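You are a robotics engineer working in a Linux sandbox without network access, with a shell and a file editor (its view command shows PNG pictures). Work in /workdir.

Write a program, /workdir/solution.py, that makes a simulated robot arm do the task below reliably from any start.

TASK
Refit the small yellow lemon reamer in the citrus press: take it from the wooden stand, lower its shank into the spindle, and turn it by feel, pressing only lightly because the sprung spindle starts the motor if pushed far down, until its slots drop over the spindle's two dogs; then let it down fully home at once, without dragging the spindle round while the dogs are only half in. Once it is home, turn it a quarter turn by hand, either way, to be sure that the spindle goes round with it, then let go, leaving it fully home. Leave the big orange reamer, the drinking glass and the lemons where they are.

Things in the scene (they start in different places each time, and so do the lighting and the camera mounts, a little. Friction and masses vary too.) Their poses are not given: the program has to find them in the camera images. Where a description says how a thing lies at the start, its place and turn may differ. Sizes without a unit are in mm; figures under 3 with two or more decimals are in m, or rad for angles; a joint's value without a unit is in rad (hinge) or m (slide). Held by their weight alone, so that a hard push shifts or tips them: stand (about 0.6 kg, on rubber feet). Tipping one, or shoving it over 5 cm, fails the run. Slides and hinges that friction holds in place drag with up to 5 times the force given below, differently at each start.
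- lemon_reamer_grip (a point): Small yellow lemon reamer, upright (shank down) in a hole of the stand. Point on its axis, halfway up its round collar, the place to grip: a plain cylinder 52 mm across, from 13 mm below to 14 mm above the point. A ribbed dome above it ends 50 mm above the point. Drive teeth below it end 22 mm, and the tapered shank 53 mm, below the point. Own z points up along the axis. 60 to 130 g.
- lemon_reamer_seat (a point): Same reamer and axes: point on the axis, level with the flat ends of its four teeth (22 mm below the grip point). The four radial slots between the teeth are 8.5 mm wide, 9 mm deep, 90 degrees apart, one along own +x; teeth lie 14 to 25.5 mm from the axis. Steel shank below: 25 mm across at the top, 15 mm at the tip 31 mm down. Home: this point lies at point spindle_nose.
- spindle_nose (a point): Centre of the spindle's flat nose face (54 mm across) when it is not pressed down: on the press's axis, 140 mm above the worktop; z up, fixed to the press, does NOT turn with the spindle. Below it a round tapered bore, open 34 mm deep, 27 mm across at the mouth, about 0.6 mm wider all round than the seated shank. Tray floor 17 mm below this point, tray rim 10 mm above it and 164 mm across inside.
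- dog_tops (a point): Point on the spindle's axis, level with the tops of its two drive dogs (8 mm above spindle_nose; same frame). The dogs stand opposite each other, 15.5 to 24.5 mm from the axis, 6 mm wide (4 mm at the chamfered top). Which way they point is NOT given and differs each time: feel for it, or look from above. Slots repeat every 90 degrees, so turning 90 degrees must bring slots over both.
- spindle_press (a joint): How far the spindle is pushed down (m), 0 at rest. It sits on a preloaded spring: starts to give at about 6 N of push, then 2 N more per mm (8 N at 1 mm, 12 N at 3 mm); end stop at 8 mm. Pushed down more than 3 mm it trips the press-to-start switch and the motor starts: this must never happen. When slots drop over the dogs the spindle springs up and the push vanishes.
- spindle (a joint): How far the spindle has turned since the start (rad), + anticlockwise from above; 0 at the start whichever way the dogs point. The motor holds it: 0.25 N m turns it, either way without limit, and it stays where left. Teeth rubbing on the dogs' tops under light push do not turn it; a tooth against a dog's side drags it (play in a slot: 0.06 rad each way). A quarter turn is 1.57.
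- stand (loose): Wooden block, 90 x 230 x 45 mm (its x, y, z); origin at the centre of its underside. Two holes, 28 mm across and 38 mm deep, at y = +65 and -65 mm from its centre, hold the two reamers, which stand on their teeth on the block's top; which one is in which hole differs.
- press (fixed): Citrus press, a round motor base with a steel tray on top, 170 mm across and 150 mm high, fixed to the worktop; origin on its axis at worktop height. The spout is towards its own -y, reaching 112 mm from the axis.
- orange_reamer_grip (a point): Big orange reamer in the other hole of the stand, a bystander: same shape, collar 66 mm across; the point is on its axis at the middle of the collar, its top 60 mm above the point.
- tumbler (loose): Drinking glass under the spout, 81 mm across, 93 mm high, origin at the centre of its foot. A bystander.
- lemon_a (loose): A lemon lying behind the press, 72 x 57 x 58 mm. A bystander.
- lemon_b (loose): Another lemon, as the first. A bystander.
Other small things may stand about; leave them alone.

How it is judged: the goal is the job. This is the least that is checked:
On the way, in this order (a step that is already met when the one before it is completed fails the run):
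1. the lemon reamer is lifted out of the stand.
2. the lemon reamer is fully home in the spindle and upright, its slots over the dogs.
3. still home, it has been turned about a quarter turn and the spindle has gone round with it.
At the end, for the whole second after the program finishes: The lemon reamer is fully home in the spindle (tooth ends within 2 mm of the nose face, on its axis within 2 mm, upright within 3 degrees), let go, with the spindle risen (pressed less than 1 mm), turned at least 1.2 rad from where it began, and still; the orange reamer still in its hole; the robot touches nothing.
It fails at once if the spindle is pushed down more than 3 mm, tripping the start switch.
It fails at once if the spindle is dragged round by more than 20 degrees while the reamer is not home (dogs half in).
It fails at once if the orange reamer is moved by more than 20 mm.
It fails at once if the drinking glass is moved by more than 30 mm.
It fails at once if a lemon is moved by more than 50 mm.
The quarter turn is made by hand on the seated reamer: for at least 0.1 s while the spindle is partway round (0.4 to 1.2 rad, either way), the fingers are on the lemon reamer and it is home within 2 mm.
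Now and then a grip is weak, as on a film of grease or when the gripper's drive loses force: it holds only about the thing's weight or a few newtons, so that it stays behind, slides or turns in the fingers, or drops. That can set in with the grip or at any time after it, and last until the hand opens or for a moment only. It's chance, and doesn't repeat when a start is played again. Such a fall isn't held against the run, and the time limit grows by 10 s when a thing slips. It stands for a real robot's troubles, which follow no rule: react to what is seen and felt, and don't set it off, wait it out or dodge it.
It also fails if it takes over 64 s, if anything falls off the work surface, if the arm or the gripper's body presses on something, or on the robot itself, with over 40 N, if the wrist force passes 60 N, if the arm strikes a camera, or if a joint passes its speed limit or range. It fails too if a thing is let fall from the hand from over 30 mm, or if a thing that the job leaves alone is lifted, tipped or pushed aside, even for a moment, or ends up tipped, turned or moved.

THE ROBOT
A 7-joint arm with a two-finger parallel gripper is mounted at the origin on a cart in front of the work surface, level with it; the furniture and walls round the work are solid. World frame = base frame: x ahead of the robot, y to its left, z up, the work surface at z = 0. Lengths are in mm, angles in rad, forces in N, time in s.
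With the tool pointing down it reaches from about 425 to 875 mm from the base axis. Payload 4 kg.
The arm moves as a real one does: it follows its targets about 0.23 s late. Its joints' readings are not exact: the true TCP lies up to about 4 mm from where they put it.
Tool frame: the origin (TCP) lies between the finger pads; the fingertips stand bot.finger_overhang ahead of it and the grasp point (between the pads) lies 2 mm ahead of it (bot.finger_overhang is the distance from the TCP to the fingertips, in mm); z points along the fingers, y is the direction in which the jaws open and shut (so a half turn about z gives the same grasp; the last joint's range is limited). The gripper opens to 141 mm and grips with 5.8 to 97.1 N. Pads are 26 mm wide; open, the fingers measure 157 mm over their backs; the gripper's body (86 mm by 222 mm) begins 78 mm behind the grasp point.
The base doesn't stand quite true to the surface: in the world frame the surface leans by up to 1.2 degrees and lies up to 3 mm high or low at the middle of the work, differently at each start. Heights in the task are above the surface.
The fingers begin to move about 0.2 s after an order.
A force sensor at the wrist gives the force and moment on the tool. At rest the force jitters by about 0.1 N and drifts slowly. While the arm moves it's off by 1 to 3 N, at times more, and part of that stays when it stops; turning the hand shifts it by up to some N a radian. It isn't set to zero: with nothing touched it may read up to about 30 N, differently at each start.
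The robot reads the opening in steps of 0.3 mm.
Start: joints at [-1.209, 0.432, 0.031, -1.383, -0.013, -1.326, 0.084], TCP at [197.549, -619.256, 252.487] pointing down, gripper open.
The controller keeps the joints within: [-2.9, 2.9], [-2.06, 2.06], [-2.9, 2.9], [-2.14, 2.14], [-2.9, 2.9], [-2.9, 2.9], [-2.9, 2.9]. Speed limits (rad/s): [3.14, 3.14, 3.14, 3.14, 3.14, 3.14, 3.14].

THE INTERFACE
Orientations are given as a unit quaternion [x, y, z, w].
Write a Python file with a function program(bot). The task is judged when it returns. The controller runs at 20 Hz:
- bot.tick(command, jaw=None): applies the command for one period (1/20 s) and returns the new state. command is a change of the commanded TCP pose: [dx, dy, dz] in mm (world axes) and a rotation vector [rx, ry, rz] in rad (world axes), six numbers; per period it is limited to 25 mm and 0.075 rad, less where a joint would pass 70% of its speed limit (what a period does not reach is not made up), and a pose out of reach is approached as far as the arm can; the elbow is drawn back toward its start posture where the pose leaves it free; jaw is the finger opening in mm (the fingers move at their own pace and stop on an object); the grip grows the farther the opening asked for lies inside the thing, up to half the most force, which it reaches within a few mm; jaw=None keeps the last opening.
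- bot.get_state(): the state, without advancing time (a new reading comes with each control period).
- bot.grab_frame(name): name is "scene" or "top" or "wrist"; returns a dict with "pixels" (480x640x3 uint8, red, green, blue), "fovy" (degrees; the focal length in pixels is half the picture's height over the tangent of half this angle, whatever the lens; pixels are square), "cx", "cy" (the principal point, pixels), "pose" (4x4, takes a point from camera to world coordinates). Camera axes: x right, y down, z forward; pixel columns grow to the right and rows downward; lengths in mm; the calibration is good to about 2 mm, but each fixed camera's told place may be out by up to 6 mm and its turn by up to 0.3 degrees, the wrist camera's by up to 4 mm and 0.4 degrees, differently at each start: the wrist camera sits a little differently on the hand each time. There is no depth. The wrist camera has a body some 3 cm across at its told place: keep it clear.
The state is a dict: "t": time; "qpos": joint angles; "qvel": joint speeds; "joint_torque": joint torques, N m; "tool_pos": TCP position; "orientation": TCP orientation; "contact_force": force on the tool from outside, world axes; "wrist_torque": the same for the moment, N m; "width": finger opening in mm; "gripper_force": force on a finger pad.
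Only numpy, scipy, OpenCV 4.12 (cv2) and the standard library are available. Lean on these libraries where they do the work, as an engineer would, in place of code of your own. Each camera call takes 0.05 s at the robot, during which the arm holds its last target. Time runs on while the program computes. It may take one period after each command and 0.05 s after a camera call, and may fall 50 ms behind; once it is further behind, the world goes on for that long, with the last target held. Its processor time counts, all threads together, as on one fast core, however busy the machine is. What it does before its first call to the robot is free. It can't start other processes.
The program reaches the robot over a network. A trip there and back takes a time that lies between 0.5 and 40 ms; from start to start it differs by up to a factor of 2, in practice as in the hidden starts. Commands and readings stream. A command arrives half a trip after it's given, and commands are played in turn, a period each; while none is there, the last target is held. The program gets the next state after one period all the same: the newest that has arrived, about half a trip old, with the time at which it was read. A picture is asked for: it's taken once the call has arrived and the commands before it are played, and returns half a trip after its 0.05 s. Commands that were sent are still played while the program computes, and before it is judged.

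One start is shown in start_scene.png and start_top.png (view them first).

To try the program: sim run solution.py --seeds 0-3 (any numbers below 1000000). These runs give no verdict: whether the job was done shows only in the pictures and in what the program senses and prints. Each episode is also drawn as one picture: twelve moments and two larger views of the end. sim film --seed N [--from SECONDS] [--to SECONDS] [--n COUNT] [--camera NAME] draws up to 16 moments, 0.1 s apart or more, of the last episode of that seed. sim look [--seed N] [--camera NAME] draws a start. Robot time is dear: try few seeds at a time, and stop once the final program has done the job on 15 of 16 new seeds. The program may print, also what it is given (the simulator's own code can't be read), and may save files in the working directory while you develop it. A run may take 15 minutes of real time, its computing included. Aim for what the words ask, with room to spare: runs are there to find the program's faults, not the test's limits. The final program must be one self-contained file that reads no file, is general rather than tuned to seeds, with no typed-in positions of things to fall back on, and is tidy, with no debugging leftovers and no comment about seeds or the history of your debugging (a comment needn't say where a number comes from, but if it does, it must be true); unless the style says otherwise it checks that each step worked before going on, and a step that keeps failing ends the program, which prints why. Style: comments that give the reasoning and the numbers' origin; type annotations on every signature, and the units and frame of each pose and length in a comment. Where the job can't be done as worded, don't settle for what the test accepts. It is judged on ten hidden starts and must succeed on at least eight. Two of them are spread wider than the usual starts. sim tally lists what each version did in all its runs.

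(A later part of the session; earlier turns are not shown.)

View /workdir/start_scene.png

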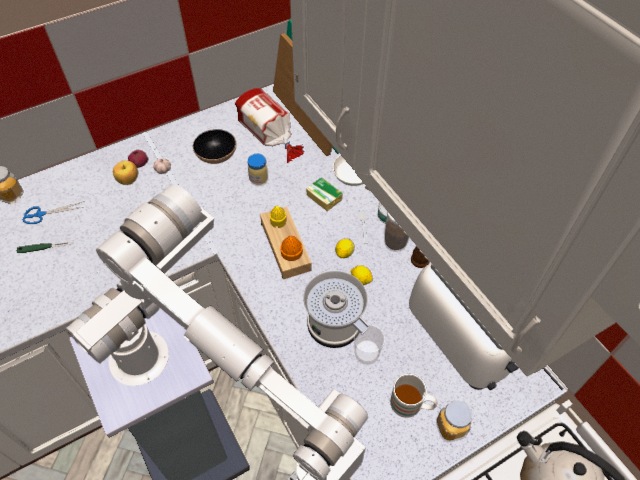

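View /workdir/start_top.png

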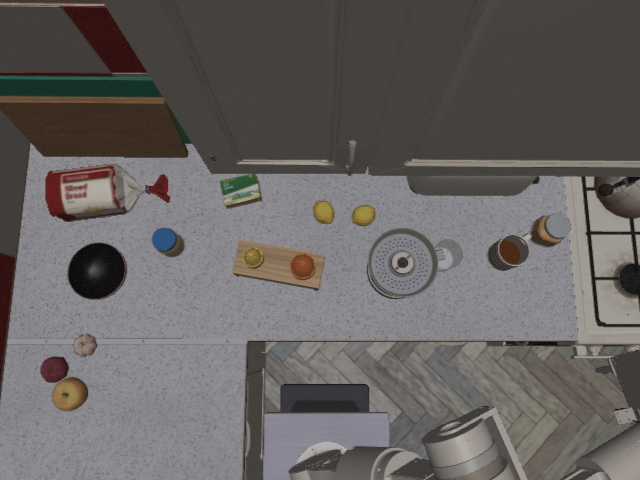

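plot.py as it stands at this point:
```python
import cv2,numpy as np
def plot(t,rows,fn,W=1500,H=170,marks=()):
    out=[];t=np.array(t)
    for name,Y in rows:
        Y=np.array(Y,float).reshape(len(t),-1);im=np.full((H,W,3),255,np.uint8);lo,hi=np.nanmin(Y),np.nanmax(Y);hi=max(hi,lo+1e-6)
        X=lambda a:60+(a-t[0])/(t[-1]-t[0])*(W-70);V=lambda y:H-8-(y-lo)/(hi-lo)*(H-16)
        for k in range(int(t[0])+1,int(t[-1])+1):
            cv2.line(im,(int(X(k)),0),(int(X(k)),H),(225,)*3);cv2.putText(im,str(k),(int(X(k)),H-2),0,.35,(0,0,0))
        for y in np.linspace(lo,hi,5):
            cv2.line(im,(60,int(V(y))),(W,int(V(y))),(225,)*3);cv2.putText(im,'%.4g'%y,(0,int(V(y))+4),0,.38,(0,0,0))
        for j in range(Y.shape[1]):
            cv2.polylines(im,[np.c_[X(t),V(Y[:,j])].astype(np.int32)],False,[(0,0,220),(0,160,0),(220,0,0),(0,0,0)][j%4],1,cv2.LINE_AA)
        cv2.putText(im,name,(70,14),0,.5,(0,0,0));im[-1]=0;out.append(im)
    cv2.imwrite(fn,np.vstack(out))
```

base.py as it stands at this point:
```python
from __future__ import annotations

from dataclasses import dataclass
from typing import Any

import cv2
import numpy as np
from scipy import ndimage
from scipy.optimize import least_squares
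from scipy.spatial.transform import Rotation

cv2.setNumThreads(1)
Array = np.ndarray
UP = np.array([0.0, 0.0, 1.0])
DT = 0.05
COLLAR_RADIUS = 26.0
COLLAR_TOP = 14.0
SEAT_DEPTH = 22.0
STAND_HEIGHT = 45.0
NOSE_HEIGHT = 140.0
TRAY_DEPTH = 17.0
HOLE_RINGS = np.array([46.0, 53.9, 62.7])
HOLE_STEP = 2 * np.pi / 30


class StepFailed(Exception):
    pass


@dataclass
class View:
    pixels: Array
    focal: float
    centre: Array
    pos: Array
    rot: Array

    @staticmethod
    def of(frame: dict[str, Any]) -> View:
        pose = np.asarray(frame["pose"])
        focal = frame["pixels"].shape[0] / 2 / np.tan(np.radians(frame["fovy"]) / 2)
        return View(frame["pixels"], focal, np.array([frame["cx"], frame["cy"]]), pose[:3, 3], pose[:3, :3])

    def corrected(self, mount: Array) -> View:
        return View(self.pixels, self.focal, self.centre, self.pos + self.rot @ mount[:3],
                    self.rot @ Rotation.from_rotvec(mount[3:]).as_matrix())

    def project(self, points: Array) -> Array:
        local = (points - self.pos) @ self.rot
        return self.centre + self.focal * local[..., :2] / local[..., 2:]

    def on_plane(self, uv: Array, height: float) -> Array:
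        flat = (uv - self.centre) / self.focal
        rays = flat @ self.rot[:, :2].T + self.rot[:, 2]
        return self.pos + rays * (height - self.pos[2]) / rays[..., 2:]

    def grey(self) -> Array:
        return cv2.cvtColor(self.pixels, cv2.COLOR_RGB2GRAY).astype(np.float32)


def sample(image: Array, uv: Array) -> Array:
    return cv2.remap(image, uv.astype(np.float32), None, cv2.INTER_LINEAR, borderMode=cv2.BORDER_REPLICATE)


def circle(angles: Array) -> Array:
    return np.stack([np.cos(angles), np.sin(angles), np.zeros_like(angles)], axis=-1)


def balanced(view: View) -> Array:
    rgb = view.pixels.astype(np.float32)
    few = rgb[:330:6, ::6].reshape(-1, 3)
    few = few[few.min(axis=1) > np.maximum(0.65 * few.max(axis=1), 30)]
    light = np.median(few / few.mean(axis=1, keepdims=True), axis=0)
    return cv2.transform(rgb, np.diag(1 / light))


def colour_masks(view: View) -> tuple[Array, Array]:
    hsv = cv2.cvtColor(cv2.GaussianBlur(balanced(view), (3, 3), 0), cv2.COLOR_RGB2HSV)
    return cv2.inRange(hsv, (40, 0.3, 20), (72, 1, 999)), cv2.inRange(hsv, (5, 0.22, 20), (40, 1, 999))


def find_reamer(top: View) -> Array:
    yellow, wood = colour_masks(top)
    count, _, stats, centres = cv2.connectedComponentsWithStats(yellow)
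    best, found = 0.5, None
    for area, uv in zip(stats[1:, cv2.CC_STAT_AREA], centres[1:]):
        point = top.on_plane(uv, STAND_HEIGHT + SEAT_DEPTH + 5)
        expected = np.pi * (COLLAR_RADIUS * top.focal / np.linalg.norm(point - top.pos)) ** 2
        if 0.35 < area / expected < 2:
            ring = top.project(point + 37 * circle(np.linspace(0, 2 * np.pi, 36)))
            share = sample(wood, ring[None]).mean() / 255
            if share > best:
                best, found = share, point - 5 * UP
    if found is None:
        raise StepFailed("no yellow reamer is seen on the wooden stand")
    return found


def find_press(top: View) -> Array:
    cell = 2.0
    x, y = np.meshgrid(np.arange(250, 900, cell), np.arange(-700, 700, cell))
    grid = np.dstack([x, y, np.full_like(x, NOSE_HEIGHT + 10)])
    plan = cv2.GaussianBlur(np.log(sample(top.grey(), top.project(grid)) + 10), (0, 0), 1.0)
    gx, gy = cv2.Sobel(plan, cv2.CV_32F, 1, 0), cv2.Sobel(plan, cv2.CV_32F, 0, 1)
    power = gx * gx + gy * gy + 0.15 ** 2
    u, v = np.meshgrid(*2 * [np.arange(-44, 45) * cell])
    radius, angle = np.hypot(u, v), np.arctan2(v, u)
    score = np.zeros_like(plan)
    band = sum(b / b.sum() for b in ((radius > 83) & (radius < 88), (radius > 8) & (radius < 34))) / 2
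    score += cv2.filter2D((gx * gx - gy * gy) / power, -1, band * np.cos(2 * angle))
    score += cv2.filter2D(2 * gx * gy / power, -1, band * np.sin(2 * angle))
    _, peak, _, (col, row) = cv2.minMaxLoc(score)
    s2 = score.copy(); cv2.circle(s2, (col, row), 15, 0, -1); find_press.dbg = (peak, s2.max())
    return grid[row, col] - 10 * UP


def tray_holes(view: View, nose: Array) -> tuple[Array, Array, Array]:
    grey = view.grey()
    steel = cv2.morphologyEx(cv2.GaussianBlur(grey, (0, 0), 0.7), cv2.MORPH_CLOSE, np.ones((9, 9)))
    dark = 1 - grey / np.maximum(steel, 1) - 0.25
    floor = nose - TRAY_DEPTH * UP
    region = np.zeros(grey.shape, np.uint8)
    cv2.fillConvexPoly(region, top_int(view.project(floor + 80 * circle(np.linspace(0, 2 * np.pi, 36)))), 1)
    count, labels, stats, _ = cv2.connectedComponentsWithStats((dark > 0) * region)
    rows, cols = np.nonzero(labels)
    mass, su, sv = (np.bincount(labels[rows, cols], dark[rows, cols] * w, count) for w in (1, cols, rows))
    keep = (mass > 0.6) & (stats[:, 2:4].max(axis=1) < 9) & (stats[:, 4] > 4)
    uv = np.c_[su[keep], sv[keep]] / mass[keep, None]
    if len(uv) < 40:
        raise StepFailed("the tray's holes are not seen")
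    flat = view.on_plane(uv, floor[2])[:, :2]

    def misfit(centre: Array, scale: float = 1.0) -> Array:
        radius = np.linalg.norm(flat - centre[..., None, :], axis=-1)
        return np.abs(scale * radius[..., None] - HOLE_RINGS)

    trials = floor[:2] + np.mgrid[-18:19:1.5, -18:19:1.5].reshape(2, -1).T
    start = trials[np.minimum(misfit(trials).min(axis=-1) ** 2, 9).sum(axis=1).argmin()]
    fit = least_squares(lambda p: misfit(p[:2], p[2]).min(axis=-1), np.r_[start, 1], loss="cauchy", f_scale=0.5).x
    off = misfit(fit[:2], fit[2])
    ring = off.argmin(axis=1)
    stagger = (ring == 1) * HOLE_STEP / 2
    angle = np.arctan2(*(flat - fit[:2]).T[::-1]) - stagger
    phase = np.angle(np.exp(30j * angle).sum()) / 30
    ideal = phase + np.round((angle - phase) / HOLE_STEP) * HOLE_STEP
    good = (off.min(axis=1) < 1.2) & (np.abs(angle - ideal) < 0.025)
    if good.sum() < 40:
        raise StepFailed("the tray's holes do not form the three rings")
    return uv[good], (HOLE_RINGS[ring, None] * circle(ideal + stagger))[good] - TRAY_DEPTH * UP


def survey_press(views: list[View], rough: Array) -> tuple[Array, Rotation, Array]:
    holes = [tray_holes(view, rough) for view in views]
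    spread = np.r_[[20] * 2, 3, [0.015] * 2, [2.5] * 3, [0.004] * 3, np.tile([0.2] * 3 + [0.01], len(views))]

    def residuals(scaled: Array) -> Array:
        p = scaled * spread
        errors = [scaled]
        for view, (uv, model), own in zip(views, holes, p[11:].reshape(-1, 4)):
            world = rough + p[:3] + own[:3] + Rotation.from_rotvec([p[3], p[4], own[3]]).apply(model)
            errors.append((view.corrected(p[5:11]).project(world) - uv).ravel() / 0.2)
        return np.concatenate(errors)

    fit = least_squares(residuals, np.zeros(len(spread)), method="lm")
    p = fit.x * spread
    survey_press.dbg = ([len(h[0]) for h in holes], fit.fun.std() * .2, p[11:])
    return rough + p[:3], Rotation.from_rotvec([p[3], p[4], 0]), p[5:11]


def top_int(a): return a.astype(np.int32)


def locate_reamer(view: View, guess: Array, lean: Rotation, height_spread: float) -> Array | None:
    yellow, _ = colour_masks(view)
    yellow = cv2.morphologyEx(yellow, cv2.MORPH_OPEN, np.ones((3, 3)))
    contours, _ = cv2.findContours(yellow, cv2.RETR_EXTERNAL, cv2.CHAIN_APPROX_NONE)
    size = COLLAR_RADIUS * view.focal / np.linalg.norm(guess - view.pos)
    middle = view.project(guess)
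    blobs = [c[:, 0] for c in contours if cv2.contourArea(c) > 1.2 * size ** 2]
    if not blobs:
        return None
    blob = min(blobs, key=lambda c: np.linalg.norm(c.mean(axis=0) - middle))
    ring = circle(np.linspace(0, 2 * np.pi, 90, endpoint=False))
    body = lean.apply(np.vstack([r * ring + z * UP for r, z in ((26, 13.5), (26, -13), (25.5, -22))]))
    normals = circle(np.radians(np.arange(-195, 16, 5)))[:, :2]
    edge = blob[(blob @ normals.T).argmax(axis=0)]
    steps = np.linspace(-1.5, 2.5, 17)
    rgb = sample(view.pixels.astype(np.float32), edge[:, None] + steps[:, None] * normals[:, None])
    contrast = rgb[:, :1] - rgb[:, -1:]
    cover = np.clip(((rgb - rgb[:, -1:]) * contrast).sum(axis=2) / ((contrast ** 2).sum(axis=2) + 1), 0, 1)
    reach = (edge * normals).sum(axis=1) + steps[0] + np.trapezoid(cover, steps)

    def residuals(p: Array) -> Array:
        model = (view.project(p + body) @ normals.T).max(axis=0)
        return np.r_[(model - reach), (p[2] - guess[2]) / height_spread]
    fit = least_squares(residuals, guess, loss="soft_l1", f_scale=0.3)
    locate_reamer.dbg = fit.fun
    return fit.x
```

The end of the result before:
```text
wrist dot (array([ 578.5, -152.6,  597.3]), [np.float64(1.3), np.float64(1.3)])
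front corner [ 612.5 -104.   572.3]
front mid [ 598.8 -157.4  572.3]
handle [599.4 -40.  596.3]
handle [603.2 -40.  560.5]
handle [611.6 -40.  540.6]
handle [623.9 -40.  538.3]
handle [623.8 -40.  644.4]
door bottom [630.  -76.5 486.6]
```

```bash
cd /workdir; cat > solution.py <<'E'
"""Refit the lemon reamer in the citrus press.

1. The top camera finds the reamer and the press to about 10 mm.
2. The wrist camera views the tray's perforations at two hand angles. That
   gives the spindle's place and lean, and the error of the camera's mount.
3. The reamer is gripped by its collar and carried over the spindle.
4. With the push held below the spindle's preload it is lowered on to the dogs,
   turned until the push vanishes, and let down home.
5. It is given a quarter turn, measured on its ribs because it can slip in the
   fingers, and let go.

Units: mm, rad, s, N, N m. Positions and rotations are in the world (base) frame
unless a comment names another. A "yaw" is the hand's turn about the vertical,
0 with the tool's x along the world's x. Image coordinates are (column, row), px.
"""
from __future__ import annotations

from dataclasses import dataclass, replace
from typing import Any

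import cv2
import numpy as np
from scipy.ndimage import uniform_filter1d
from scipy.optimize import least_squares
from scipy.spatial.transform import Rotation

Array = np.ndarray

UP = np.array([0.0, 0.0, 1.0])
DT = 0.05                   # s, control period
ATTEMPTS = 4                # tries at one step before the program gives up

# Sizes from the task description, mm.
COLLAR_RADIUS = 26.0
COLLAR_TOP = 14.0           # above the reamer's grip point
SEAT_DEPTH = 22.0           # tooth ends below the grip point
SHANK_LENGTH = 31.0         # tip below the tooth ends
STAND_HEIGHT = 45.0
NOSE_HEIGHT = 140.0         # above the worktop
DOG_HEIGHT = 8.0            # above the nose
RIM_HEIGHT = 10.0           # tray rim above the nose
TRAY_DEPTH = 17.0           # tray floor below the nose
# The circles that make the reamer's outline below its dome: (radius, height
# above the grip point), mm.
OUTLINE = ((26.0, 13.5), (26.0, -13.0), (25.5, -22.0))

# Measured in wrist pictures: the tray floor has three rings of 30 holes, the
# middle ring staggered by half a step, and the dome has eight ribs.
HOLE_RINGS = np.array([46.0, 53.9, 62.7])   # mm from the press's axis
HOLES_PER_RING = 30
RIBS = 8

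# Triangulated from the fixed cameras: the wall cupboard's handle comes out to
# x = 595 at wrist height, and the wrist reaches up to 65 mm ahead of the TCP.
CLEAR_X = 510.0             # mm, farthest x of an upright hand at carrying height
HOVER = SHANK_LENGTH + RIM_HEIGHT + 12   # mm, teeth above the nose when carried

OPEN = 84.0                 # mm, 16 mm clear of the collar on each side
SHUT = 38.0                 # mm, far enough inside the collar for the full grip
WORK_YAW = -0.9             # rad; a 90 degree search from here stays near yaw 0
YAW_LIMIT = 2.0             # rad; joint 7 ends at 2.9 and the arm's heading takes 0.6

PUSH = 4.5                  # N, held on the spindle; it gives at 6 and trips at 12
# Contact stiffness was measured at 5 N/mm, so this closes the loop at 2.5 rad/s,
# which the arm's 0.23 s lag allows.
PUSH_GAIN = 0.5             # mm/s per N
# At this rate the arm's lag carries the hand about 0.08 rad past the place where
# the dogs slip in, which is the middle of the slot.
SEARCH_RATE = 0.3           # rad/s
TURN_RATE = 0.55            # rad/s, for the quarter turn
SLOT_PLAY = 0.06            # rad each way


class StepFailed(Exception):
    """A step did not work and cannot be put right."""


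class ReamerLost(Exception):
    """The reamer is no longer between the fingers."""


# ---------------------------------------------------------------- seeing

@dataclass
class View:
    """A picture and the pinhole camera that took it."""

    pixels: Array       # RGB
    focal: float        # px
    centre: Array       # px, principal point
    pos: Array          # mm, world
    rot: Array          # 3x3, camera to world

    @staticmethod
    def of(frame: dict[str, Any]) -> View:
        pose = np.asarray(frame["pose"])
        focal = frame["pixels"].shape[0] / 2 / np.tan(np.radians(frame["fovy"]) / 2)
        centre = np.array([frame["cx"], frame["cy"]])
        return View(frame["pixels"], focal, centre, pose[:3, 3], pose[:3, :3])

    def corrected(self, mount: Array) -> View:
        """Apply a mount error: shift (mm) and rotation vector (rad), camera frame."""
        return replace(self, pos=self.pos + self.rot @ mount[:3],
                       rot=self.rot @ Rotation.from_rotvec(mount[3:]).as_matrix())

    def project(self, points: Array) -> Array:
        """World points (mm) to pixels."""
        local = (points - self.pos) @ self.rot
        return self.centre + self.focal * local[..., :2] / local[..., 2:]

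    def on_plane(self, uv: Array, height: float) -> Array:
        """Pixels to world points (mm) on the plane z = height."""
        rays = (uv - self.centre) / self.focal @ self.rot[:, :2].T + self.rot[:, 2]
        return self.pos + rays * (height - self.pos[2]) / rays[..., 2:]

    def scale(self, point: Array) -> float:
        """Pixels per mm at a world point."""
        return self.focal / np.linalg.norm(point - self.pos)

    def grey(self) -> Array:
        return cv2.cvtColor(self.pixels, cv2.COLOR_RGB2GRAY).astype(np.float32)


def sample(image: Array, uv: Array) -> Array:
    """The image interpolated at a 2-D array of pixel positions."""
    return cv2.remap(image, uv.astype(np.float32), None, cv2.INTER_LINEAR,
                     borderMode=cv2.BORDER_REPLICATE)


def circle(angles: Array) -> Array:
    """Unit vectors in the xy plane at the given angles (rad)."""
    return np.stack([np.cos(angles), np.sin(angles), np.zeros_like(angles)], axis=-1)


RING = circle(np.linspace(0, 2 * np.pi, 72, endpoint=False))


def colour_masks(view: View) -> tuple[Array, Array]:
    """Masks of the yellow and of the wood-coloured pixels."""
    rgb = cv2.GaussianBlur(view.pixels.astype(np.float32), (3, 3), 0)
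    # Most of the kitchen is grey, so the paler pixels give the light's colour.
    pale = rgb[::6, ::6].reshape(-1, 3)
    pale = pale[pale.min(axis=1) > np.maximum(0.65 * pale.max(axis=1), 20)]
    light = np.median(pale / pale.mean(axis=1, keepdims=True), axis=0)
    hsv = cv2.cvtColor(cv2.transform(rgb, np.diag(1 / light)), cv2.COLOR_RGB2HSV)
    # The reamer's hue is near 48 degrees and the wood's near 30.
    return (cv2.inRange(hsv, (40, 0.3, 20), (72, 1, 999)),
            cv2.inRange(hsv, (5, 0.22, 20), (40, 1, 999)))


def find_reamer(top: View) -> Array:
    """Rough grip point (mm, world): the yellow blob that, unlike a lemon, has wood round it."""
    yellow, wood = colour_masks(top)
    _, _, stats, centres = cv2.connectedComponentsWithStats(yellow)
    best, found = 0.5, None
    for area, uv in zip(stats[1:, cv2.CC_STAT_AREA], centres[1:]):
        point = top.on_plane(uv, STAND_HEIGHT + SEAT_DEPTH)
        if 0.35 < area / (np.pi * (COLLAR_RADIUS * top.scale(point)) ** 2) < 2:
            # 37 mm out lies between the collar and the stand's edges.
            share = sample(wood, top.project(point + 37 * RING)[None]).mean() / 255
            if share > best:
                best, found = share, point
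    if found is None:
        raise StepFailed("no yellow reamer is seen on the wooden stand")
    return found


def find_press(top: View) -> Array:
    """Rough spindle nose (mm, world): the common centre of the rim's and the spindle's edges."""
    cell = 2.0      # mm per cell of a plan view of all that the arm reaches ahead of it
    x, y = np.meshgrid(np.arange(250, 900, cell), np.arange(-700, 700, cell))
    grid = np.dstack([x, y, np.full_like(x, NOSE_HEIGHT + RIM_HEIGHT)])
    plan = cv2.GaussianBlur(np.log(sample(top.grey(), top.project(grid)) + 10), (0, 0), 1)
    gx, gy = cv2.Sobel(plan, cv2.CV_32F, 1, 0), cv2.Sobel(plan, cv2.CV_32F, 0, 1)
    power = gx * gx + gy * gy + 0.15 ** 2       # the constant mutes pixel noise
    u, v = np.meshgrid(*2 * [np.arange(-44, 45) * cell])
    radius, angle = np.hypot(u, v), np.arctan2(v, u)
    rim, spindle = (radius > 83) & (radius < 88), (radius > 8) & (radius < 34)
    bands = (rim / rim.sum() + spindle / spindle.sum()) / 2
    # Mean cosine of twice the angle between gradient and radius: 1 for concentric
    # circles, whichever side of them the light makes brighter.
    score = (cv2.filter2D((gx * gx - gy * gy) / power, -1, bands * np.cos(2 * angle))
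             + cv2.filter2D(2 * gx * gy / power, -1, bands * np.sin(2 * angle)))
    # Steel is about as bright as the worktop, which rules out the black pan.
    score[cv2.blur(plan, (50, 50)) < np.median(plan) - 0.5] = 0
    _, peak, _, (col, row) = cv2.minMaxLoc(score)
    if peak < 0.4:
        raise StepFailed("the press is not seen")
    return grid[row, col] - RIM_HEIGHT * UP


def dark_spots(view: View, floor: Array) -> Array:
    """Centres (px) of the small dark spots within 80 mm of a world point."""
    grey = view.grey()
    steel = cv2.morphologyEx(cv2.GaussianBlur(grey, (0, 0), 0.7), cv2.MORPH_CLOSE, np.ones((9, 9)))
    dark = 0.75 - grey / np.maximum(steel, 1)
    region = np.zeros(grey.shape, np.uint8)
    cv2.fillConvexPoly(region, view.project(floor + 80 * RING).astype(np.int32), 1)
    count, labels, stats, _ = cv2.connectedComponentsWithStats((dark > 0) * region)
    rows, cols = np.nonzero(labels)
    mass, u, v = (np.bincount(labels[rows, cols], dark[rows, cols] * w, count)
                  for w in (1, cols, rows))
    extent = stats[:, [cv2.CC_STAT_WIDTH, cv2.CC_STAT_HEIGHT]].max(axis=1)
    keep = (mass > 0.6) & (extent < 9) & (stats[:, cv2.CC_STAT_AREA] > 4)   # holes are 5 px across
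    return np.c_[u[keep], v[keep]] / mass[keep, None]


def tray_holes(view: View, nose: Array) -> tuple[Array, Array]:
    """The tray's holes near a rough nose (mm, world): their pixels, and their
    places relative to the nose (mm, world axes) if the press stood upright."""
    floor = nose - TRAY_DEPTH * UP
    uv = dark_spots(view, floor)
    if len(uv) < HOLES_PER_RING:
        raise StepFailed("the tray's holes are not seen")
    flat = view.on_plane(uv, floor[2])[:, :2]

    def misfit(centre: Array, scale: float = 1.0) -> Array:
        """Distance (mm) of each spot from each ring about a centre."""
        radius = np.linalg.norm(flat - centre[..., None, :], axis=-1)
        return np.abs(scale * radius[..., None] - HOLE_RINGS)

    def residuals(p: Array) -> Array:
        return misfit(p[:2], p[2]).min(axis=-1)

    trials = floor[:2] + np.mgrid[-21:22:1.5, -21:22:1.5].reshape(2, -1).T
    start = trials[np.minimum(misfit(trials).min(axis=-1) ** 2, 9).sum(axis=1).argmin()]
    fit = least_squares(residuals, np.r_[start, 1], loss="cauchy", f_scale=0.5).x
    off = misfit(fit[:2], fit[2])
    ring = off.argmin(axis=1)
    step = 2 * np.pi / HOLES_PER_RING
    stagger = (ring == 1) * step / 2
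    angle = np.arctan2(*(flat - fit[:2]).T[::-1]) - stagger
    phase = np.angle(np.exp(1j * HOLES_PER_RING * angle).sum()) / HOLES_PER_RING
    ideal = phase + np.round((angle - phase) / step) * step
    good = (off.min(axis=1) < 1.2) & (np.abs(angle - ideal) * HOLE_RINGS[ring] < 1.2)   # mm
    if good.sum() < HOLES_PER_RING:
        raise StepFailed("the tray's holes do not form their three rings")
    places = HOLE_RINGS[ring, None] * circle(ideal + stagger) - TRAY_DEPTH * UP
    return uv[good], places[good]


def fit_press(views: list[View], rough: Array) -> tuple[Array, Rotation, Array]:
    """The nose (mm, world), the press's lean, and the camera's mount error.

    The mount error turns with the hand and the press does not, so views at
    different yaws tell the two apart.
    """
    holes = [tray_holes(view, rough) for view in views]
    # Expected size of each unknown: nose (mm), lean (rad), mount (mm, rad), and
    # for each view the arm's scatter (mm) and the hole pattern's turn (rad).
    spread = np.r_[20, 20, 3, [0.015] * 2, [2.5] * 3, [0.004] * 3,
                   np.tile([0.2, 0.2, 0.2, 0.01], len(views))]

    def residuals(scaled: Array) -> Array:
        p = scaled * spread
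        errors = [scaled]
        for view, (uv, places), own in zip(views, holes, p[11:].reshape(-1, 4)):
            turned = Rotation.from_rotvec([p[3], p[4], own[3]]).apply(places)
            seen = view.corrected(p[5:11]).project(rough + p[:3] + own[:3] + turned)
            errors.append((seen - uv).ravel() / 0.2)    # a hole is found to 0.2 px
        return np.concatenate(errors)

    p = least_squares(residuals, np.zeros(len(spread)), method="lm").x * spread
    return rough + p[:3], Rotation.from_rotvec([p[3], p[4], 0]), p[5:11]


def locate_reamer(view: View, guess: Array, lean: Rotation, height_spread: float) -> Array | None:
    """Grip point (mm, world) of an upright reamer near the guess, or None.

    It is fitted to the outline in a wrist picture. height_spread (mm) says how
    well the guess's height is known.
    """
    yellow = cv2.morphologyEx(colour_masks(view)[0], cv2.MORPH_OPEN, np.ones((3, 3)))
    contours, _ = cv2.findContours(yellow, cv2.RETR_EXTERNAL, cv2.CHAIN_APPROX_NONE)
    radius = COLLAR_RADIUS * view.scale(guess)      # px
    blobs = [c[:, 0] for c in contours if cv2.contourArea(c) > radius ** 2]
    if not blobs:
        return None
    blob = blobs[np.argmin([np.linalg.norm(b.mean(axis=0) - view.project(guess)) for b in blobs])]
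    # The outline is convex, so its reach in each direction describes it. Towards
    # the bottom of the picture it is the dome's, or hidden, and is left out.
    normals = circle(np.radians(np.arange(-195, 16, 5)))[:, :2]
    edge = blob[(blob @ normals.T).argmax(axis=0)]
    # The mix of colours across the edge places it to a fraction of a pixel.
    steps = np.linspace(-1.5, 2.5, 17)
    rgb = sample(view.pixels, edge[:, None] + steps[:, None] * normals[:, None]).astype(float)
    rgb -= rgb[:, -1:]
    cover = (rgb * rgb[:, :1]).sum(axis=2) / ((rgb[:, :1] ** 2).sum(axis=2) + 1)
    reach = (edge * normals).sum(axis=1) + steps[0] + np.ptp(steps) * cover.clip(0, 1).mean(axis=1)
    body = lean.apply(np.vstack([r * RING + z * UP for r, z in OUTLINE]))

    def residuals(point: Array) -> Array:
        model = (view.project(point + body) @ normals.T).max(axis=0)
        return np.r_[model - reach, (point[2] - guess[2]) / height_spread]

    fit = least_squares(residuals, guess, loss="soft_l1", f_scale=0.3)
    matches = np.median(np.abs(fit.fun)) < 1.0      # px
    return fit.x if matches and np.linalg.norm((fit.x - guess)[:2]) < COLLAR_RADIUS else None


def rib_angle(view: View, grip: Array, lean: Rotation) -> float:
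    """Heading (rad, world, modulo 45 degrees) of the ribs of the reamer whose
    grip point (mm, world) is given: their feet darken the collar's bright top."""
    towards = view.pos - grip
    # The half that faces the camera holds four whole rib spacings.
    angles = np.arctan2(towards[1], towards[0]) + np.linspace(-np.pi / 2, np.pi / 2, 128)
    radii = np.array([23.5, 24.0, 24.5])[:, None, None]     # mm, between dome and edge
    points = (radii * circle(angles) + COLLAR_TOP * UP) @ lean.as_matrix().T
    shade = np.log(sample(view.grey(), view.project(grip + points)).mean(axis=0) + 1)
    wave = (shade.mean() - shade) * np.hanning(len(angles)) * np.exp(1j * RIBS * angles)
    return float(np.angle(wave.sum()) / RIBS)


# ---------------------------------------------------------------- moving

def pointing_down(yaw: float) -> Rotation:
    """Tool orientation (world) with the fingers straight down, at a yaw (rad)."""
    return Rotation.from_euler("xz", [np.pi, yaw])


def yaw_of(rot: Rotation) -> float:
    """Yaw (rad) of a tool orientation (world)."""
    x_axis = rot.apply([1, 0, 0])
    return float(np.arctan2(x_axis[1], x_axis[0]))


class Arm:
    """The robot, with absolute TCP targets, a zeroed force sensor and a corrected camera."""

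    def __init__(self, bot: Any) -> None:
        self.bot = bot
        self.state = bot.get_state()
        self.target_pos, self.target_rot = self.pos, self.rot   # commanded TCP, mm, world
        self.rests = 0                      # readings averaged into the target so far
        self.mount = np.zeros(6)            # see View.corrected
        self.bias = np.zeros((3, 6))        # sensor's offset: [1, cos yaw, sin yaw] @ bias
        self.yaw_terms: list[Array] = []    # [1, cos yaw, sin yaw] in each period
        self.readings: list[Array] = []     # raw force (N) and moment (N m), world axes

    @property
    def pos(self) -> Array:
        """TCP as read, mm, world."""
        return np.array(self.state["tool_pos"])

    @property
    def rot(self) -> Rotation:
        """Tool orientation as read, world."""
        return Rotation.from_quat(self.state["orientation"])

    def step(self, pos: Array, rot: Rotation, jaw: float | None = None) -> None:
        """Command a TCP pose (mm, world) and an opening (mm) for one period."""
        change = np.r_[pos - self.target_pos, (rot * self.target_rot.inv()).as_rotvec()]
        self.state = self.bot.tick(change, jaw)
        self.target_pos, self.target_rot = pos, rot
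        yaw = yaw_of(self.rot)
        self.yaw_terms.append(np.array([1, np.cos(yaw), np.sin(yaw)]))
        self.readings.append(np.r_[self.state["contact_force"], self.state["wrist_torque"]])

    def hold(self, seconds: float, jaw: float | None = None) -> None:
        for _ in range(round(seconds / DT)):
            self.step(self.target_pos, self.target_rot, jaw)

    def path(self, points: list[Array], rot: Rotation, speed: float) -> list[tuple[Array, Rotation]]:
        """A pose for each period: through the points (mm, world) at up to speed
        (mm/s) with rounded corners, turning to rot at up to 1.1 rad/s."""
        corners = np.array([self.target_pos, *points])
        along = np.r_[0, np.linalg.norm(np.diff(corners, axis=0), axis=1).cumsum()]
        turn = (rot * self.target_rot.inv()).as_rotvec()
        periods = int(max(along[-1] / speed, np.linalg.norm(turn) / 1.1) / DT) + 1
        share = np.clip(np.arange(-4, periods + 6) / periods, 0, 1)
        poses = np.column_stack([np.interp(share * along[-1], along, c) for c in corners.T] + [share])
        for width in (7, 5):    # two running means limit acceleration and jerk
            poses = uniform_filter1d(poses, width, axis=0, mode="nearest")
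        return [(p[:3], Rotation.from_rotvec(p[3] * turn) * self.target_rot) for p in poses]

    def move(self, points: list[Array], rot: Rotation, speed: float = 350.0,
             jaw: float | None = None) -> None:
        """Move through free air (see path) and come to rest."""
        for pose in self.path(points, rot, speed):
            self.step(*pose, jaw)
        self.settle()

    def settle(self) -> None:
        """Wait for the arm, in free air, and learn where its target really is.

        The controller takes only changes and does not tell its target. At rest
        the readings scatter round that by up to 1 mm, so they are averaged; a
        larger gap means that commands were cut short, and starts the mean anew.
        """
        self.hold(0.5)
        gap = self.pos - self.target_pos
        self.rests = 1 if np.linalg.norm(gap) > 4 else self.rests + 1
        self.target_pos = self.target_pos + gap / self.rests
        twist = (self.rot * self.target_rot.inv()).as_rotvec()
        self.target_rot = Rotation.from_rotvec(twist / self.rests) * self.target_rot

    def learn_bias(self, since: int) -> None:
        """Fit the sensor's offset against yaw to the free-air readings from a period on."""
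        self.bias = np.linalg.lstsq(self.yaw_terms[since:], self.readings[since:], rcond=None)[0]

    def wrench(self, periods: int = 1) -> Array:
        """Outside force (N) and moment (N m), world axes: mean of the last periods."""
        offset = np.array(self.yaw_terms[-periods:]) @ self.bias
        return (self.readings[-periods:] - offset).mean(axis=0)

    def tare(self) -> None:
        """Take what the sensor has read over the last 0.25 s as zero."""
        self.bias[0] += self.wrench(5)

    def look(self) -> View:
        return View.of(self.bot.grab_frame("wrist")).corrected(self.mount)

    def on_collar(self) -> bool:
        """Whether the fingers have stopped at the collar's width, within 3 mm."""
        return abs(self.state["width"] - 2 * COLLAR_RADIUS) < 3


# ---------------------------------------------------------------- the job

class Refit:
    """The steps of the job. A "height" is that of the tooth ends above the
    spindle's nose, in mm along the press's axis: 8 on the dogs' tops, 0 at home."""

    def __init__(self, bot: Any) -> None:
        self.arm = Arm(bot)
        top = View.of(bot.grab_frame("top"))
        self.in_stand = find_reamer(top)    # reamer's grip point in the stand, mm, world
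        self.nose = find_press(top)         # mm, world
        self.lean = Rotation.identity()     # world z to the press's axis
        self.axis = UP                      # the press's axis, world
        self.held = np.zeros(3)             # reamer's grip point, mm, tool frame
        # What is commanded at the spindle:
        self.height = HOVER                 # mm
        self.yaw = WORK_YAW                 # rad
        self.shift = np.zeros(3)            # mm, world: yielding to side forces

    def run(self) -> None:
        self.survey()
        for _ in range(ATTEMPTS):
            try:
                self.pick()
                self.carry()
                self.seat()
                self.quarter_turn()
                self.let_go()
                return
            except ReamerLost as loss:
                self.report(f"{loss}; looking for it")
                self.arm.hold(0.5, OPEN)
        raise StepFailed("the reamer keeps slipping out of the fingers")

    def report(self, text: str) -> None:
        print(f"{self.arm.state['t']:5.1f} s  {text}")

    def upright(self, yaw: float) -> Rotation:
        """Tool orientation (world) square to the worktop, at a yaw (rad)."""
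        return self.lean * pointing_down(yaw)

    def grip_point(self) -> Array:
        """The reamer's grip point (mm, world) if it has not moved in the fingers."""
        return self.arm.pos + self.arm.rot.apply(self.held)

    def height_of(self, grip: Array) -> float:
        """Height (mm) of a reamer with this grip point (mm, world)."""
        return float((grip - self.nose) @ self.axis - SEAT_DEPTH)

    def see_reamer(self, view: View) -> Array:
        """Grip point (mm, world) of the reamer between the fingers, from a wrist picture."""
        lean = self.arm.rot * pointing_down(0)
        grip = locate_reamer(view, self.grip_point(), lean, 30)
        if grip is None:
            raise ReamerLost("the reamer is not seen between the fingers")
        return grip

    def measure_hold(self) -> float:
        """See where the reamer sits in the hand; returns how far (mm) it has slid."""
        before = self.held
        grip = self.see_reamer(self.arm.look())
        self.held = self.arm.rot.inv().apply(grip - self.arm.pos)
        return float(np.linalg.norm(self.held - before))

    def survey(self) -> None:
        """Measure the press, the camera's mount and the force sensor's offset."""
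        arm = self.arm
        # 65 mm above the nose the fingertips clear the rim by 40 mm.
        spot = np.minimum(self.nose + 65 * UP, [CLEAR_X, np.inf, np.inf])
        arm.move([spot], pointing_down(1.1 * WORK_YAW))
        views, since = [arm.look()], len(arm.readings) - 5
        arm.move([spot], pointing_down(-1.1 * WORK_YAW))
        views.append(arm.look())
        arm.learn_bias(since)
        self.nose, self.lean, arm.mount = fit_press(views, self.nose)
        self.axis = self.lean.apply(UP)
        # The stand is on the same worktop, which fixes the reamer's height.
        self.in_stand += (STAND_HEIGHT - NOSE_HEIGHT - self.height_of(self.in_stand)) * self.axis
        self.report(f"spindle nose at {self.nose.round(1)}")

    def pick(self) -> None:
        """Grip the collar and lift the shank clear of the stand."""
        arm, rot = self.arm, self.upright(WORK_YAW)
        above = self.in_stand + 85 * self.axis      # fingertips 20 mm above the dome
        cruise = [np.array([min(p[0], CLEAR_X), p[1], arm.target_pos[2]])
                  for p in (arm.target_pos, above)]
        arm.move([*cruise, above], rot, jaw=OPEN)
        grip = locate_reamer(arm.look(), self.in_stand, self.lean, 2)
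        if grip is None:
            raise StepFailed("the reamer is not seen upright in the stand")
        # 1 mm high, to keep the fingertips well clear of the stand and the nose.
        arm.move([grip + 70 * self.axis, grip + self.axis], rot, speed=150)
        self.held = np.zeros(3)
        arm.hold(0.6, SHUT)
        self.measure_hold()
        arm.move([grip + (SHANK_LENGTH + 15) * self.axis], rot, speed=100)
        if not arm.on_collar() or self.measure_hold() > 3:
            arm.move([grip - rot.apply(self.held) + 2 * self.axis], rot, speed=100)
            raise ReamerLost("the reamer did not come up with the fingers")
        self.report("lifted out of the stand")

    def carry(self) -> None:
        """Bring the shank over the bore, clear of the orange reamer, the rim and the cupboard."""
        arm = self.arm
        self.height, self.yaw, self.shift = HOVER, WORK_YAW, np.zeros(3)
        pos, rot = self.spindle_pose()
        cruise = [np.array([min(p[0], CLEAR_X), p[1], pos[2] + 5]) for p in (arm.target_pos, pos)]
        arm.move([*cruise, pos], rot)
        if not arm.on_collar():
            raise ReamerLost("the reamer fell on the way")
        self.measure_hold()
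        arm.tare()

    def spindle_pose(self) -> tuple[Array, Rotation]:
        """TCP pose (mm, world) for the commanded height, yaw and shift."""
        # Near the cupboard the hand comes in leaning back about the nose, which
        # keeps the wrist, 420 mm up, off the handle. It is upright again well
        # above the dogs, and by then the wrist is below the handle.
        back = max(self.nose[0] - CLEAR_X, 0) / 420 * np.interp(self.height, [14, HOVER], [0, 1])
        tilt = Rotation.from_rotvec([0, -back, 0])
        rot = tilt * self.upright(self.yaw)
        grip = self.nose + self.shift + (self.height + SEAT_DEPTH) * tilt.apply(self.axis)
        return grip - rot.apply(self.held), rot

    def push(self, periods: int = 1) -> float:
        """Push on the spindle (N) over the last periods."""
        return float(self.arm.wrench(periods)[:3] @ self.axis)

    def torque(self, periods: int = 1) -> float:
        """Moment on the hand about the press's axis (N m) over the last periods."""
        return float(self.arm.wrench(periods)[3:] @ self.axis)

    def feel(self, turn_rate: float = 0.0, hurry: float = 0.0, push: float = PUSH) -> None:
        """One period of holding a push (N) and yielding sideways, while turning
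        (rad/s) and going down faster by hurry (mm/s)."""
        felt = self.push()
        # Beyond its preload the spindle is softer, and the hand backs off faster.
        self.height += (PUSH_GAIN * (felt - push) + 1.5 * max(felt - 7, 0) - hurry) * DT
        # A reamer that slides in the fingers must not lead their tips on to the nose.
        self.height = max(self.height, self.lowest())
        side = self.arm.wrench(2)[:3] - self.push(2) * self.axis
        size = np.linalg.norm(side)
        if size > 2:        # N; less may be the sensor's error. Yield 1 mm/s per N.
            self.shift = np.clip(self.shift + side * (1 - 2 / size) * DT, -4, 4)
        self.yaw += turn_rate * DT
        self.arm.step(*self.spindle_pose())

    def lowest(self) -> float:
        """Height (mm) at which the fingertips are 2 mm above the nose."""
        return self.arm.bot.finger_overhang + 2 - SEAT_DEPTH - self.held[2]

    def lower(self, expected: float) -> bool:
        """Go down until the push builds up, creeping from just above the expected
        height (mm). False if it never does."""
        while self.height > self.lowest():
            if self.height_of(self.grip_point()) < DOG_HEIGHT / 2:
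                expected = 0.0      # already past the dogs' tops
            free = self.push() < 2.5
            self.feel(hurry=free * float(np.clip(5 * (self.height - expected - 2), 0, 25)))
            if self.push(3) > PUSH - 1 and self.push() > PUSH - 1:
                return True
        return False

    def find_slots(self) -> None:
        """Turn on the dogs' tops until the push vanishes or a dog's side is felt."""
        sense = -1 if self.yaw > 0 else 1
        end = self.yaw + sense * (np.pi / 2 + 0.3)      # slots repeat every 90 degrees
        rubbing = self.torque(3)
        while sense * (end - self.yaw) > 0 and self.height > self.lowest():
            self.feel(sense * SEARCH_RATE)
            if sense * (rubbing - self.torque(2)) > 0.18:     # the spindle turns at 0.25 N m
                self.yaw = yaw_of(self.arm.rot) - sense * SLOT_PLAY
                return
            if self.push(2) < 1.2 or self.height_of(self.grip_point()) < DOG_HEIGHT / 2:
                return

    def regrip(self) -> None:
        """Open the hand, leaving the reamer in the spindle, and take a fresh hold."""
        arm = self.arm
        self.report("the reamer slips in the fingers; gripping it again")
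        arm.hold(0.6, OPEN)
        grip = self.see_reamer(arm.look())
        arm.move([grip + self.axis], self.upright(self.yaw), speed=50)
        arm.tare()
        arm.hold(0.6, SHUT)
        if not arm.on_collar():
            raise ReamerLost("the fingers did not close on the collar")
        self.held = np.zeros(3)
        self.measure_hold()
        commanded = arm.target_pos + arm.target_rot.apply(self.held)
        self.height = self.height_of(commanded)
        self.shift = np.zeros(3)

    def seat(self) -> None:
        """Lower the shank into the bore, find the slots by feel and let the reamer down home."""
        expected = DOG_HEIGHT
        for _ in range(2 * ATTEMPTS):
            touched = self.lower(expected)
            slid = self.measure_hold()
            height = self.height_of(self.grip_point())
            self.report(f"resting {height:.1f} mm above the nose")
            if not touched or slid > 2.5:
                self.regrip()
                expected = DOG_HEIGHT
            elif height < DOG_HEIGHT / 2:
                return
            else:
                self.find_slots()
                expected = 0.0
        raise StepFailed("the slots do not drop over the dogs")

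    def quarter_turn(self) -> None:
        """Turn the seated reamer until its ribs, and so the spindle, have gone a quarter round."""
        arm = self.arm
        sense = -1 if self.yaw > 0 else 1
        goal, turned, regrips, torques = np.pi / 2 + SLOT_PLAY, 0.0, 0, []
        spacing = 2 * np.pi / RIBS
        view = arm.look()
        in_camera = (self.grip_point() - view.pos) @ view.rot   # mm, camera frame
        ribs, yaw = rib_angle(view, self.grip_point(), self.lean), yaw_of(arm.rot)
        while goal - turned > 0.05:
            # Steps are shorter than half the ribs' spacing, so they cannot be miscounted.
            lag = sense * (self.yaw - yaw)
            step = min(0.3, goal - turned - lag)
            for _ in range(11):
                self.feel(sense * step / (11 * DT), push=3.5)
            torques.append(-sense * self.torque(4))
            view = arm.look()
            now = rib_angle(view, view.pos + view.rot @ in_camera, self.lean)
            hand = sense * (yaw_of(arm.rot) - yaw)
            gain = (sense * (now - ribs) - hand / 2 + spacing / 2) % spacing + hand / 2 - spacing / 2
            ribs, yaw, turned = now, yaw_of(arm.rot), turned + gain
            print("DBG turn", round(hand, 3), round(gain, 3), round(torques[-1], 2))
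        self.report(f"turned {turned:.2f} rad against {np.median(torques):.2f} N m")

    def let_go(self) -> None:
        """Take the load off the dogs, open the hand, and check the result from above."""
        arm = self.arm
        back = np.sign(self.torque(3)) * SLOT_PLAY / 2
        for _ in range(8):
            self.feel(back / (8 * DT), push=2.5)
        arm.hold(0.6, OPEN)
        height = self.height_of(self.see_reamer(arm.look()))
        self.height = HOVER
        pos, rot = self.spindle_pose()
        arm.move([pos], rot, speed=100)
        self.report(f"let go, seen {height:.1f} mm above the nose")


def program(bot: Any) -> None:
    cv2.setNumThreads(1)    # the processor time of all threads counts
    try:
        Refit(bot).run()
    except StepFailed as failure:
        print(f"Stopped: {failure}")
E
cat > wrap.py <<'E'

import pickle as _pk, traceback as _tb
class _Bot:
    def __init__(s,b): s.b=b; s.finger_overhang=b.finger_overhang; s.log=[]; s.frames=[]; s.job=None; s.P=np.array([197.549,-619.256,252.487]); s.s=None
    def get_state(s): s.s=s.b.get_state(); return s.s
    def tick(s,c,jaw=None):
        if '_inject' in globals(): jaw=_inject(s,jaw)
        s.s=st=s.b.tick(c,jaw); s.P=s.P+c[:3]; j=s.job
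        if np.linalg.norm(c[:3])>25 or np.linalg.norm(c[3:])>.075: print('DBG CLIPPED',st['t'],c)
        y=yaw_of(Rotation.from_quat(st['orientation']))
        s.log.append(dict(st,P=s.P,belief=j.arm.target_pos+c[:3],w=np.r_[st['contact_force'],st['wrist_torque']]-np.array([1,np.cos(y),np.sin(y)])@j.arm.bias,
            h=[j.height,j.height_of(st['tool_pos']+Rotation.from_quat(st['orientation']).apply(j.held))],yaw=[j.yaw,y],shift=j.shift,held=j.held))
        return st
    def grab_frame(s,n):
        f=s.b.grab_frame(n); s.frames.append((n,s.s,f)); return f
_prog=program
def program(bot):
    np.set_printoptions(precision=2,suppress=True,linewidth=170)
    b=_Bot(bot); run=Refit.run; mh=Refit.measure_hold
    def r(self): b.job=self; run(self)
    def m(self,*a):
        v=mh(self,*a); print('   held',self.held,round(self.arm.state['t'],1),'w',round(self.arm.state['width'],1),'f',round(self.arm.state['gripper_force'],1)); return v
    Refit.run=r; Refit.measure_hold=m
    try: _prog(b)
    except Exception: _tb.print_exc(); print(_tb.format_exc())
    finally:
        Refit.run=run; Refit.measure_hold=mh
        j=b.job; key='%d'%(b.frames[0][2]['cx']*1e4%1e6)
        near=[l for l in b.log if l['h'][1]<35 and np.linalg.norm((l['tool_pos']-j.nose)[:2])<15]
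        print('KEY',key,'lean',np.degrees(j.lean.as_rotvec()),'mount',j.arm.mount[:3],'belief err',b.log[-1]['belief']-b.P,'stand',j.in_stand)
        if near: print('MAX push %.1f side %.1f tz %.2f'%(max(l['w'][2] for l in near),max(np.hypot(*l['w'][:2]) for l in near),max(abs(l['w'][5]) for l in near)))
        _pk.dump((b.log,b.frames,dict(nose=j.nose,lean=j.lean.as_rotvec(),mount=j.arm.mount,stand=j.in_stand,bias=j.arm.bias)),open('d/k%s.pkl'%key,'wb'))
E
cat > go.sh <<'E'
#!/bin/bash
cd /workdir; cat solution.py wrap.py $2 > dev.py; sim run dev.py --seeds $1 | tee last.txt | grep -v "drawn\|printed:"
awk '/^seed [0-9]+:/{s=$2;sub(":","",s)} /KEY/{print "mv d/k"$2".pkl d/s"s".pkl"}' last.txt | sh; cat last.txt >> all.txt
E
chmod +x go.sh; cat > pl.py <<'E'
import sys,pickle,numpy as np,cv2
from plot import plot
ims=[]
for sd in sys.argv[1:]:
    log,fr,j=pickle.load(open(f'd/s{sd}.pkl','rb'))
    log=[l for l in log if l['h'][1]<16 and np.linalg.norm((l['tool_pos']-j['nose'])[:2])<15];g=lambda k:np.array([l[k] for l in log])
    plot(g('t'),[('h cmd/meas '+sd,g('h').clip(-6,13)),('push',g('w')[:,2]),('Fxy',g('w')[:,:2]),('Tz',g('w')[:,5]),('Txy',g('w')[:,3:5]),('yaw',g('yaw')),('err xy, shift',np.c_[(g('tool_pos')-g('P'))[:,:2],g('shift')[:,:2]])],'a.png',W=1500 if len(sys.argv)<3 else 900,H=125)
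    ims.append(cv2.imread('a.png'))
if len(ims)>1:
    if len(ims)%2: ims.append(ims[0]*0)
    cv2.imwrite('a.png',np.vstack([np.hstack(ims[i:i+2]) for i in range(0,len(ims),2)]))
E
./go.sh 0-3; python3 pl.py 0 1 2 3
```

View /workdir/a.png

```text
seed 0: ran (32.67 s)
  peaks (forces smoothed over 0.04 s; joint_speed as a share of its limit): {'wrist_N': 11.45, 'joint_speed': 0.54}
      5.6 s  spindle nose at [ 547.2 -194.7  139. ]
       held [ 0.26  0.07 -0.55] 10.7 w 51.4 f 48.5
       held [ 0.29  0.11 -0.51] 12.2 w 51.4 f 48.5
     12.2 s  lifted out of the stand
       held [ 0.1  -0.84 -0.4 ] 15.0 w 51.4 f 48.5
       held [ 0.02  0.11 -0.41] 19.0 w 51.4 f 48.5
     19.0 s  resting 6.6 mm above the nose
       held [-0.17  0.03 -0.02] 24.0 w 51.4 f 48.5
     24.0 s  resting -1.7 mm above the nose
    DBG turn 0.153 0.169 0.26
    DBG turn 0.298 0.308 0.34
    DBG turn 0.3 0.295 0.34
    DBG turn 0.3 0.3 0.35
    DBG turn 0.3 0.301 0.35
    DBG turn 0.205 0.197 0.35
    DBG turn 0.057 0.055 0.34
     28.6 s  turned 1.63 rad against 0.34 N m
     31.3 s  let go, seen -1.5 mm above the nose
    KEY 297946 lean [0.71 0.26 0.  ] mount [-3.14 -0.46 -0.84] belief err [-0.08  0.49  0.07] stand [481.9  267.91  71.97]
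    MAX push 8.7 side 9.5 tz 0.37
seed 1: ran (33.17 s)
  peaks (forces smoothed over 0.04 s; joint_speed as a share of its limit): {'wrist_N': 7.21, 'joint_speed': 0.51}
      5.4 s  spindle nose at [ 442.  -166.5  139.7]
       held [-0.01 -0.    0.29] 10.5 w 51.4 f 48.6
       held [-0.06 -0.02  0.56] 12.1 w 51.4 f 48.6
     12.1 s  lifted out of the stand
       held [ 0.57 -0.11  0.62] 14.4 w 51.4 f 48.6
       held [-0.25 -0.02  0.46] 18.5 w 51.4 f 48.5
     18.5 s  resting 6.5 mm above the nose
       held [-0.63 -0.1   0.77] 24.6 w 51.4 f 48.5
     24.6 s  resting -1.8 mm above the nose
    DBG turn 0.151 0.161 0.91
    DBG turn 0.299 0.301 0.9
    DBG turn 0.3 0.307 0.91
    DBG turn 0.3 0.302 0.92
    DBG turn 0.3 0.301 0.92
    DBG turn 0.208 0.206 0.92
    DBG turn 0.053 0.046 0.91
     29.1 s  turned 1.62 rad against 0.91 N m
     31.9 s  let go, seen -0.4 mm above the nose
    KEY 297946 lean [0.01 1.13 0.  ] mount [ 1.11  0.05 -0.21] belief err [-0.2   0.08  0.05] stand [429.75 177.83  66.95]
    MAX push 8.2 side 4.5 tz 0.94
seed 2: ran (30.8 s)
  peaks (forces smoothed over 0.04 s; joint_speed as a share of its limit): {'wrist_N': 10.17, 'joint_speed': 0.46}
      5.4 s  spindle nose at [ 521.8 -259.2  135.2]
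       held [ 0.39 -0.02  1.01] 10.5 w 51.4 f 48.5
       held [ 0.45 -0.    0.77] 12.1 w 51.4 f 48.5
     12.1 s  lifted out of the stand
       held [ 0.3  -1.05  1.31] 14.3 w 51.4 f 48.5
       held [ 0.04 -0.08  1.28] 18.8 w 51.4 f 48.6
     18.8 s  resting 6.6 mm above the nose
       held [-0.16 -0.03  1.4 ] 22.2 w 51.4 f 48.5
     22.2 s  resting -1.4 mm above the nose
    DBG turn 0.154 0.166 0.74
    DBG turn 0.298 0.296 0.75
    DBG turn 0.299 0.298 0.75
    DBG turn 0.3 0.299 0.75
    DBG turn 0.3 0.304 0.75
    DBG turn 0.206 0.196 0.76
    DBG turn 0.061 0.054 0.76
     26.8 s  turned 1.61 rad against 0.75 N m
     29.5 s  let go, seen -0.1 mm above the nose
    KEY 297946 lean [0.83 0.   0.  ] mount [-1.67 -0.64 -3.6 ] belief err [-0.04  4.13  0.29] stand [499.86  36.38  66.49]
    MAX push 10.3 side 6.6 tz 0.79
seed 3: ran (34.13 s)
  peaks (forces smoothed over 0.04 s; joint_speed as a share of its limit): {'wrist_N': 7.8, 'joint_speed': 0.49}
      5.2 s  spindle nose at [ 430.6 -269.3  135.4]
       held [ 0.83 -0.02  0.24] 10.3 w 51.4 f 48.5
       held [0.77 0.1  0.38] 11.9 w 51.4 f 48.6
     11.9 s  lifted out of the stand
       held [ 0.98 -0.3   0.7 ] 14.2 w 51.4 f 48.5
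       held [0.52 0.08 0.89] 18.3 w 51.4 f 48.5
     18.3 s  resting 5.9 mm above the nose
       held [ 0.35 -0.01  0.43] 25.6 w 51.4 f 48.5
     25.6 s  resting -1.4 mm above the nose
    DBG turn 0.142 0.153 0.79
    DBG turn 0.299 0.296 0.91
    DBG turn 0.299 0.3 0.92
    DBG turn 0.299 0.3 0.92
    DBG turn 0.3 0.3 0.92
    DBG turn 0.222 0.217 0.92
    DBG turn 0.064 0.056 0.93
     30.1 s  turned 1.62 rad against 0.92 N m
     32.8 s  let go, seen -0.6 mm above the nose
    KEY 297946 lean [ 0.46 -0.98  0.  ] mount [-1.7   2.47 -2.66] belief err [-0.11  0.14  0.26] stand [454.2   26.84  65.17]
    MAX push 7.9 side 5.3 tz 0.95
4 run
mv: cannot stat 'd/k297946.pkl': No such file or directory
mv: cannot stat 'd/k297946.pkl': No such file or directory
mv: cannot stat 'd/k297946.pkl': No such file or directory
Traceback (most recent call last):
  File "/workdir/pl.py", line 5, in <module>
    log,fr,j=pickle.load(open(f'd/s{sd}.pkl','rb'))
                         ~~~~^^^^^^^^^^^^^^^^^^^^^
FileNotFoundError: [Errno 2] No such file or directory: 'd/s1.pkl'
```

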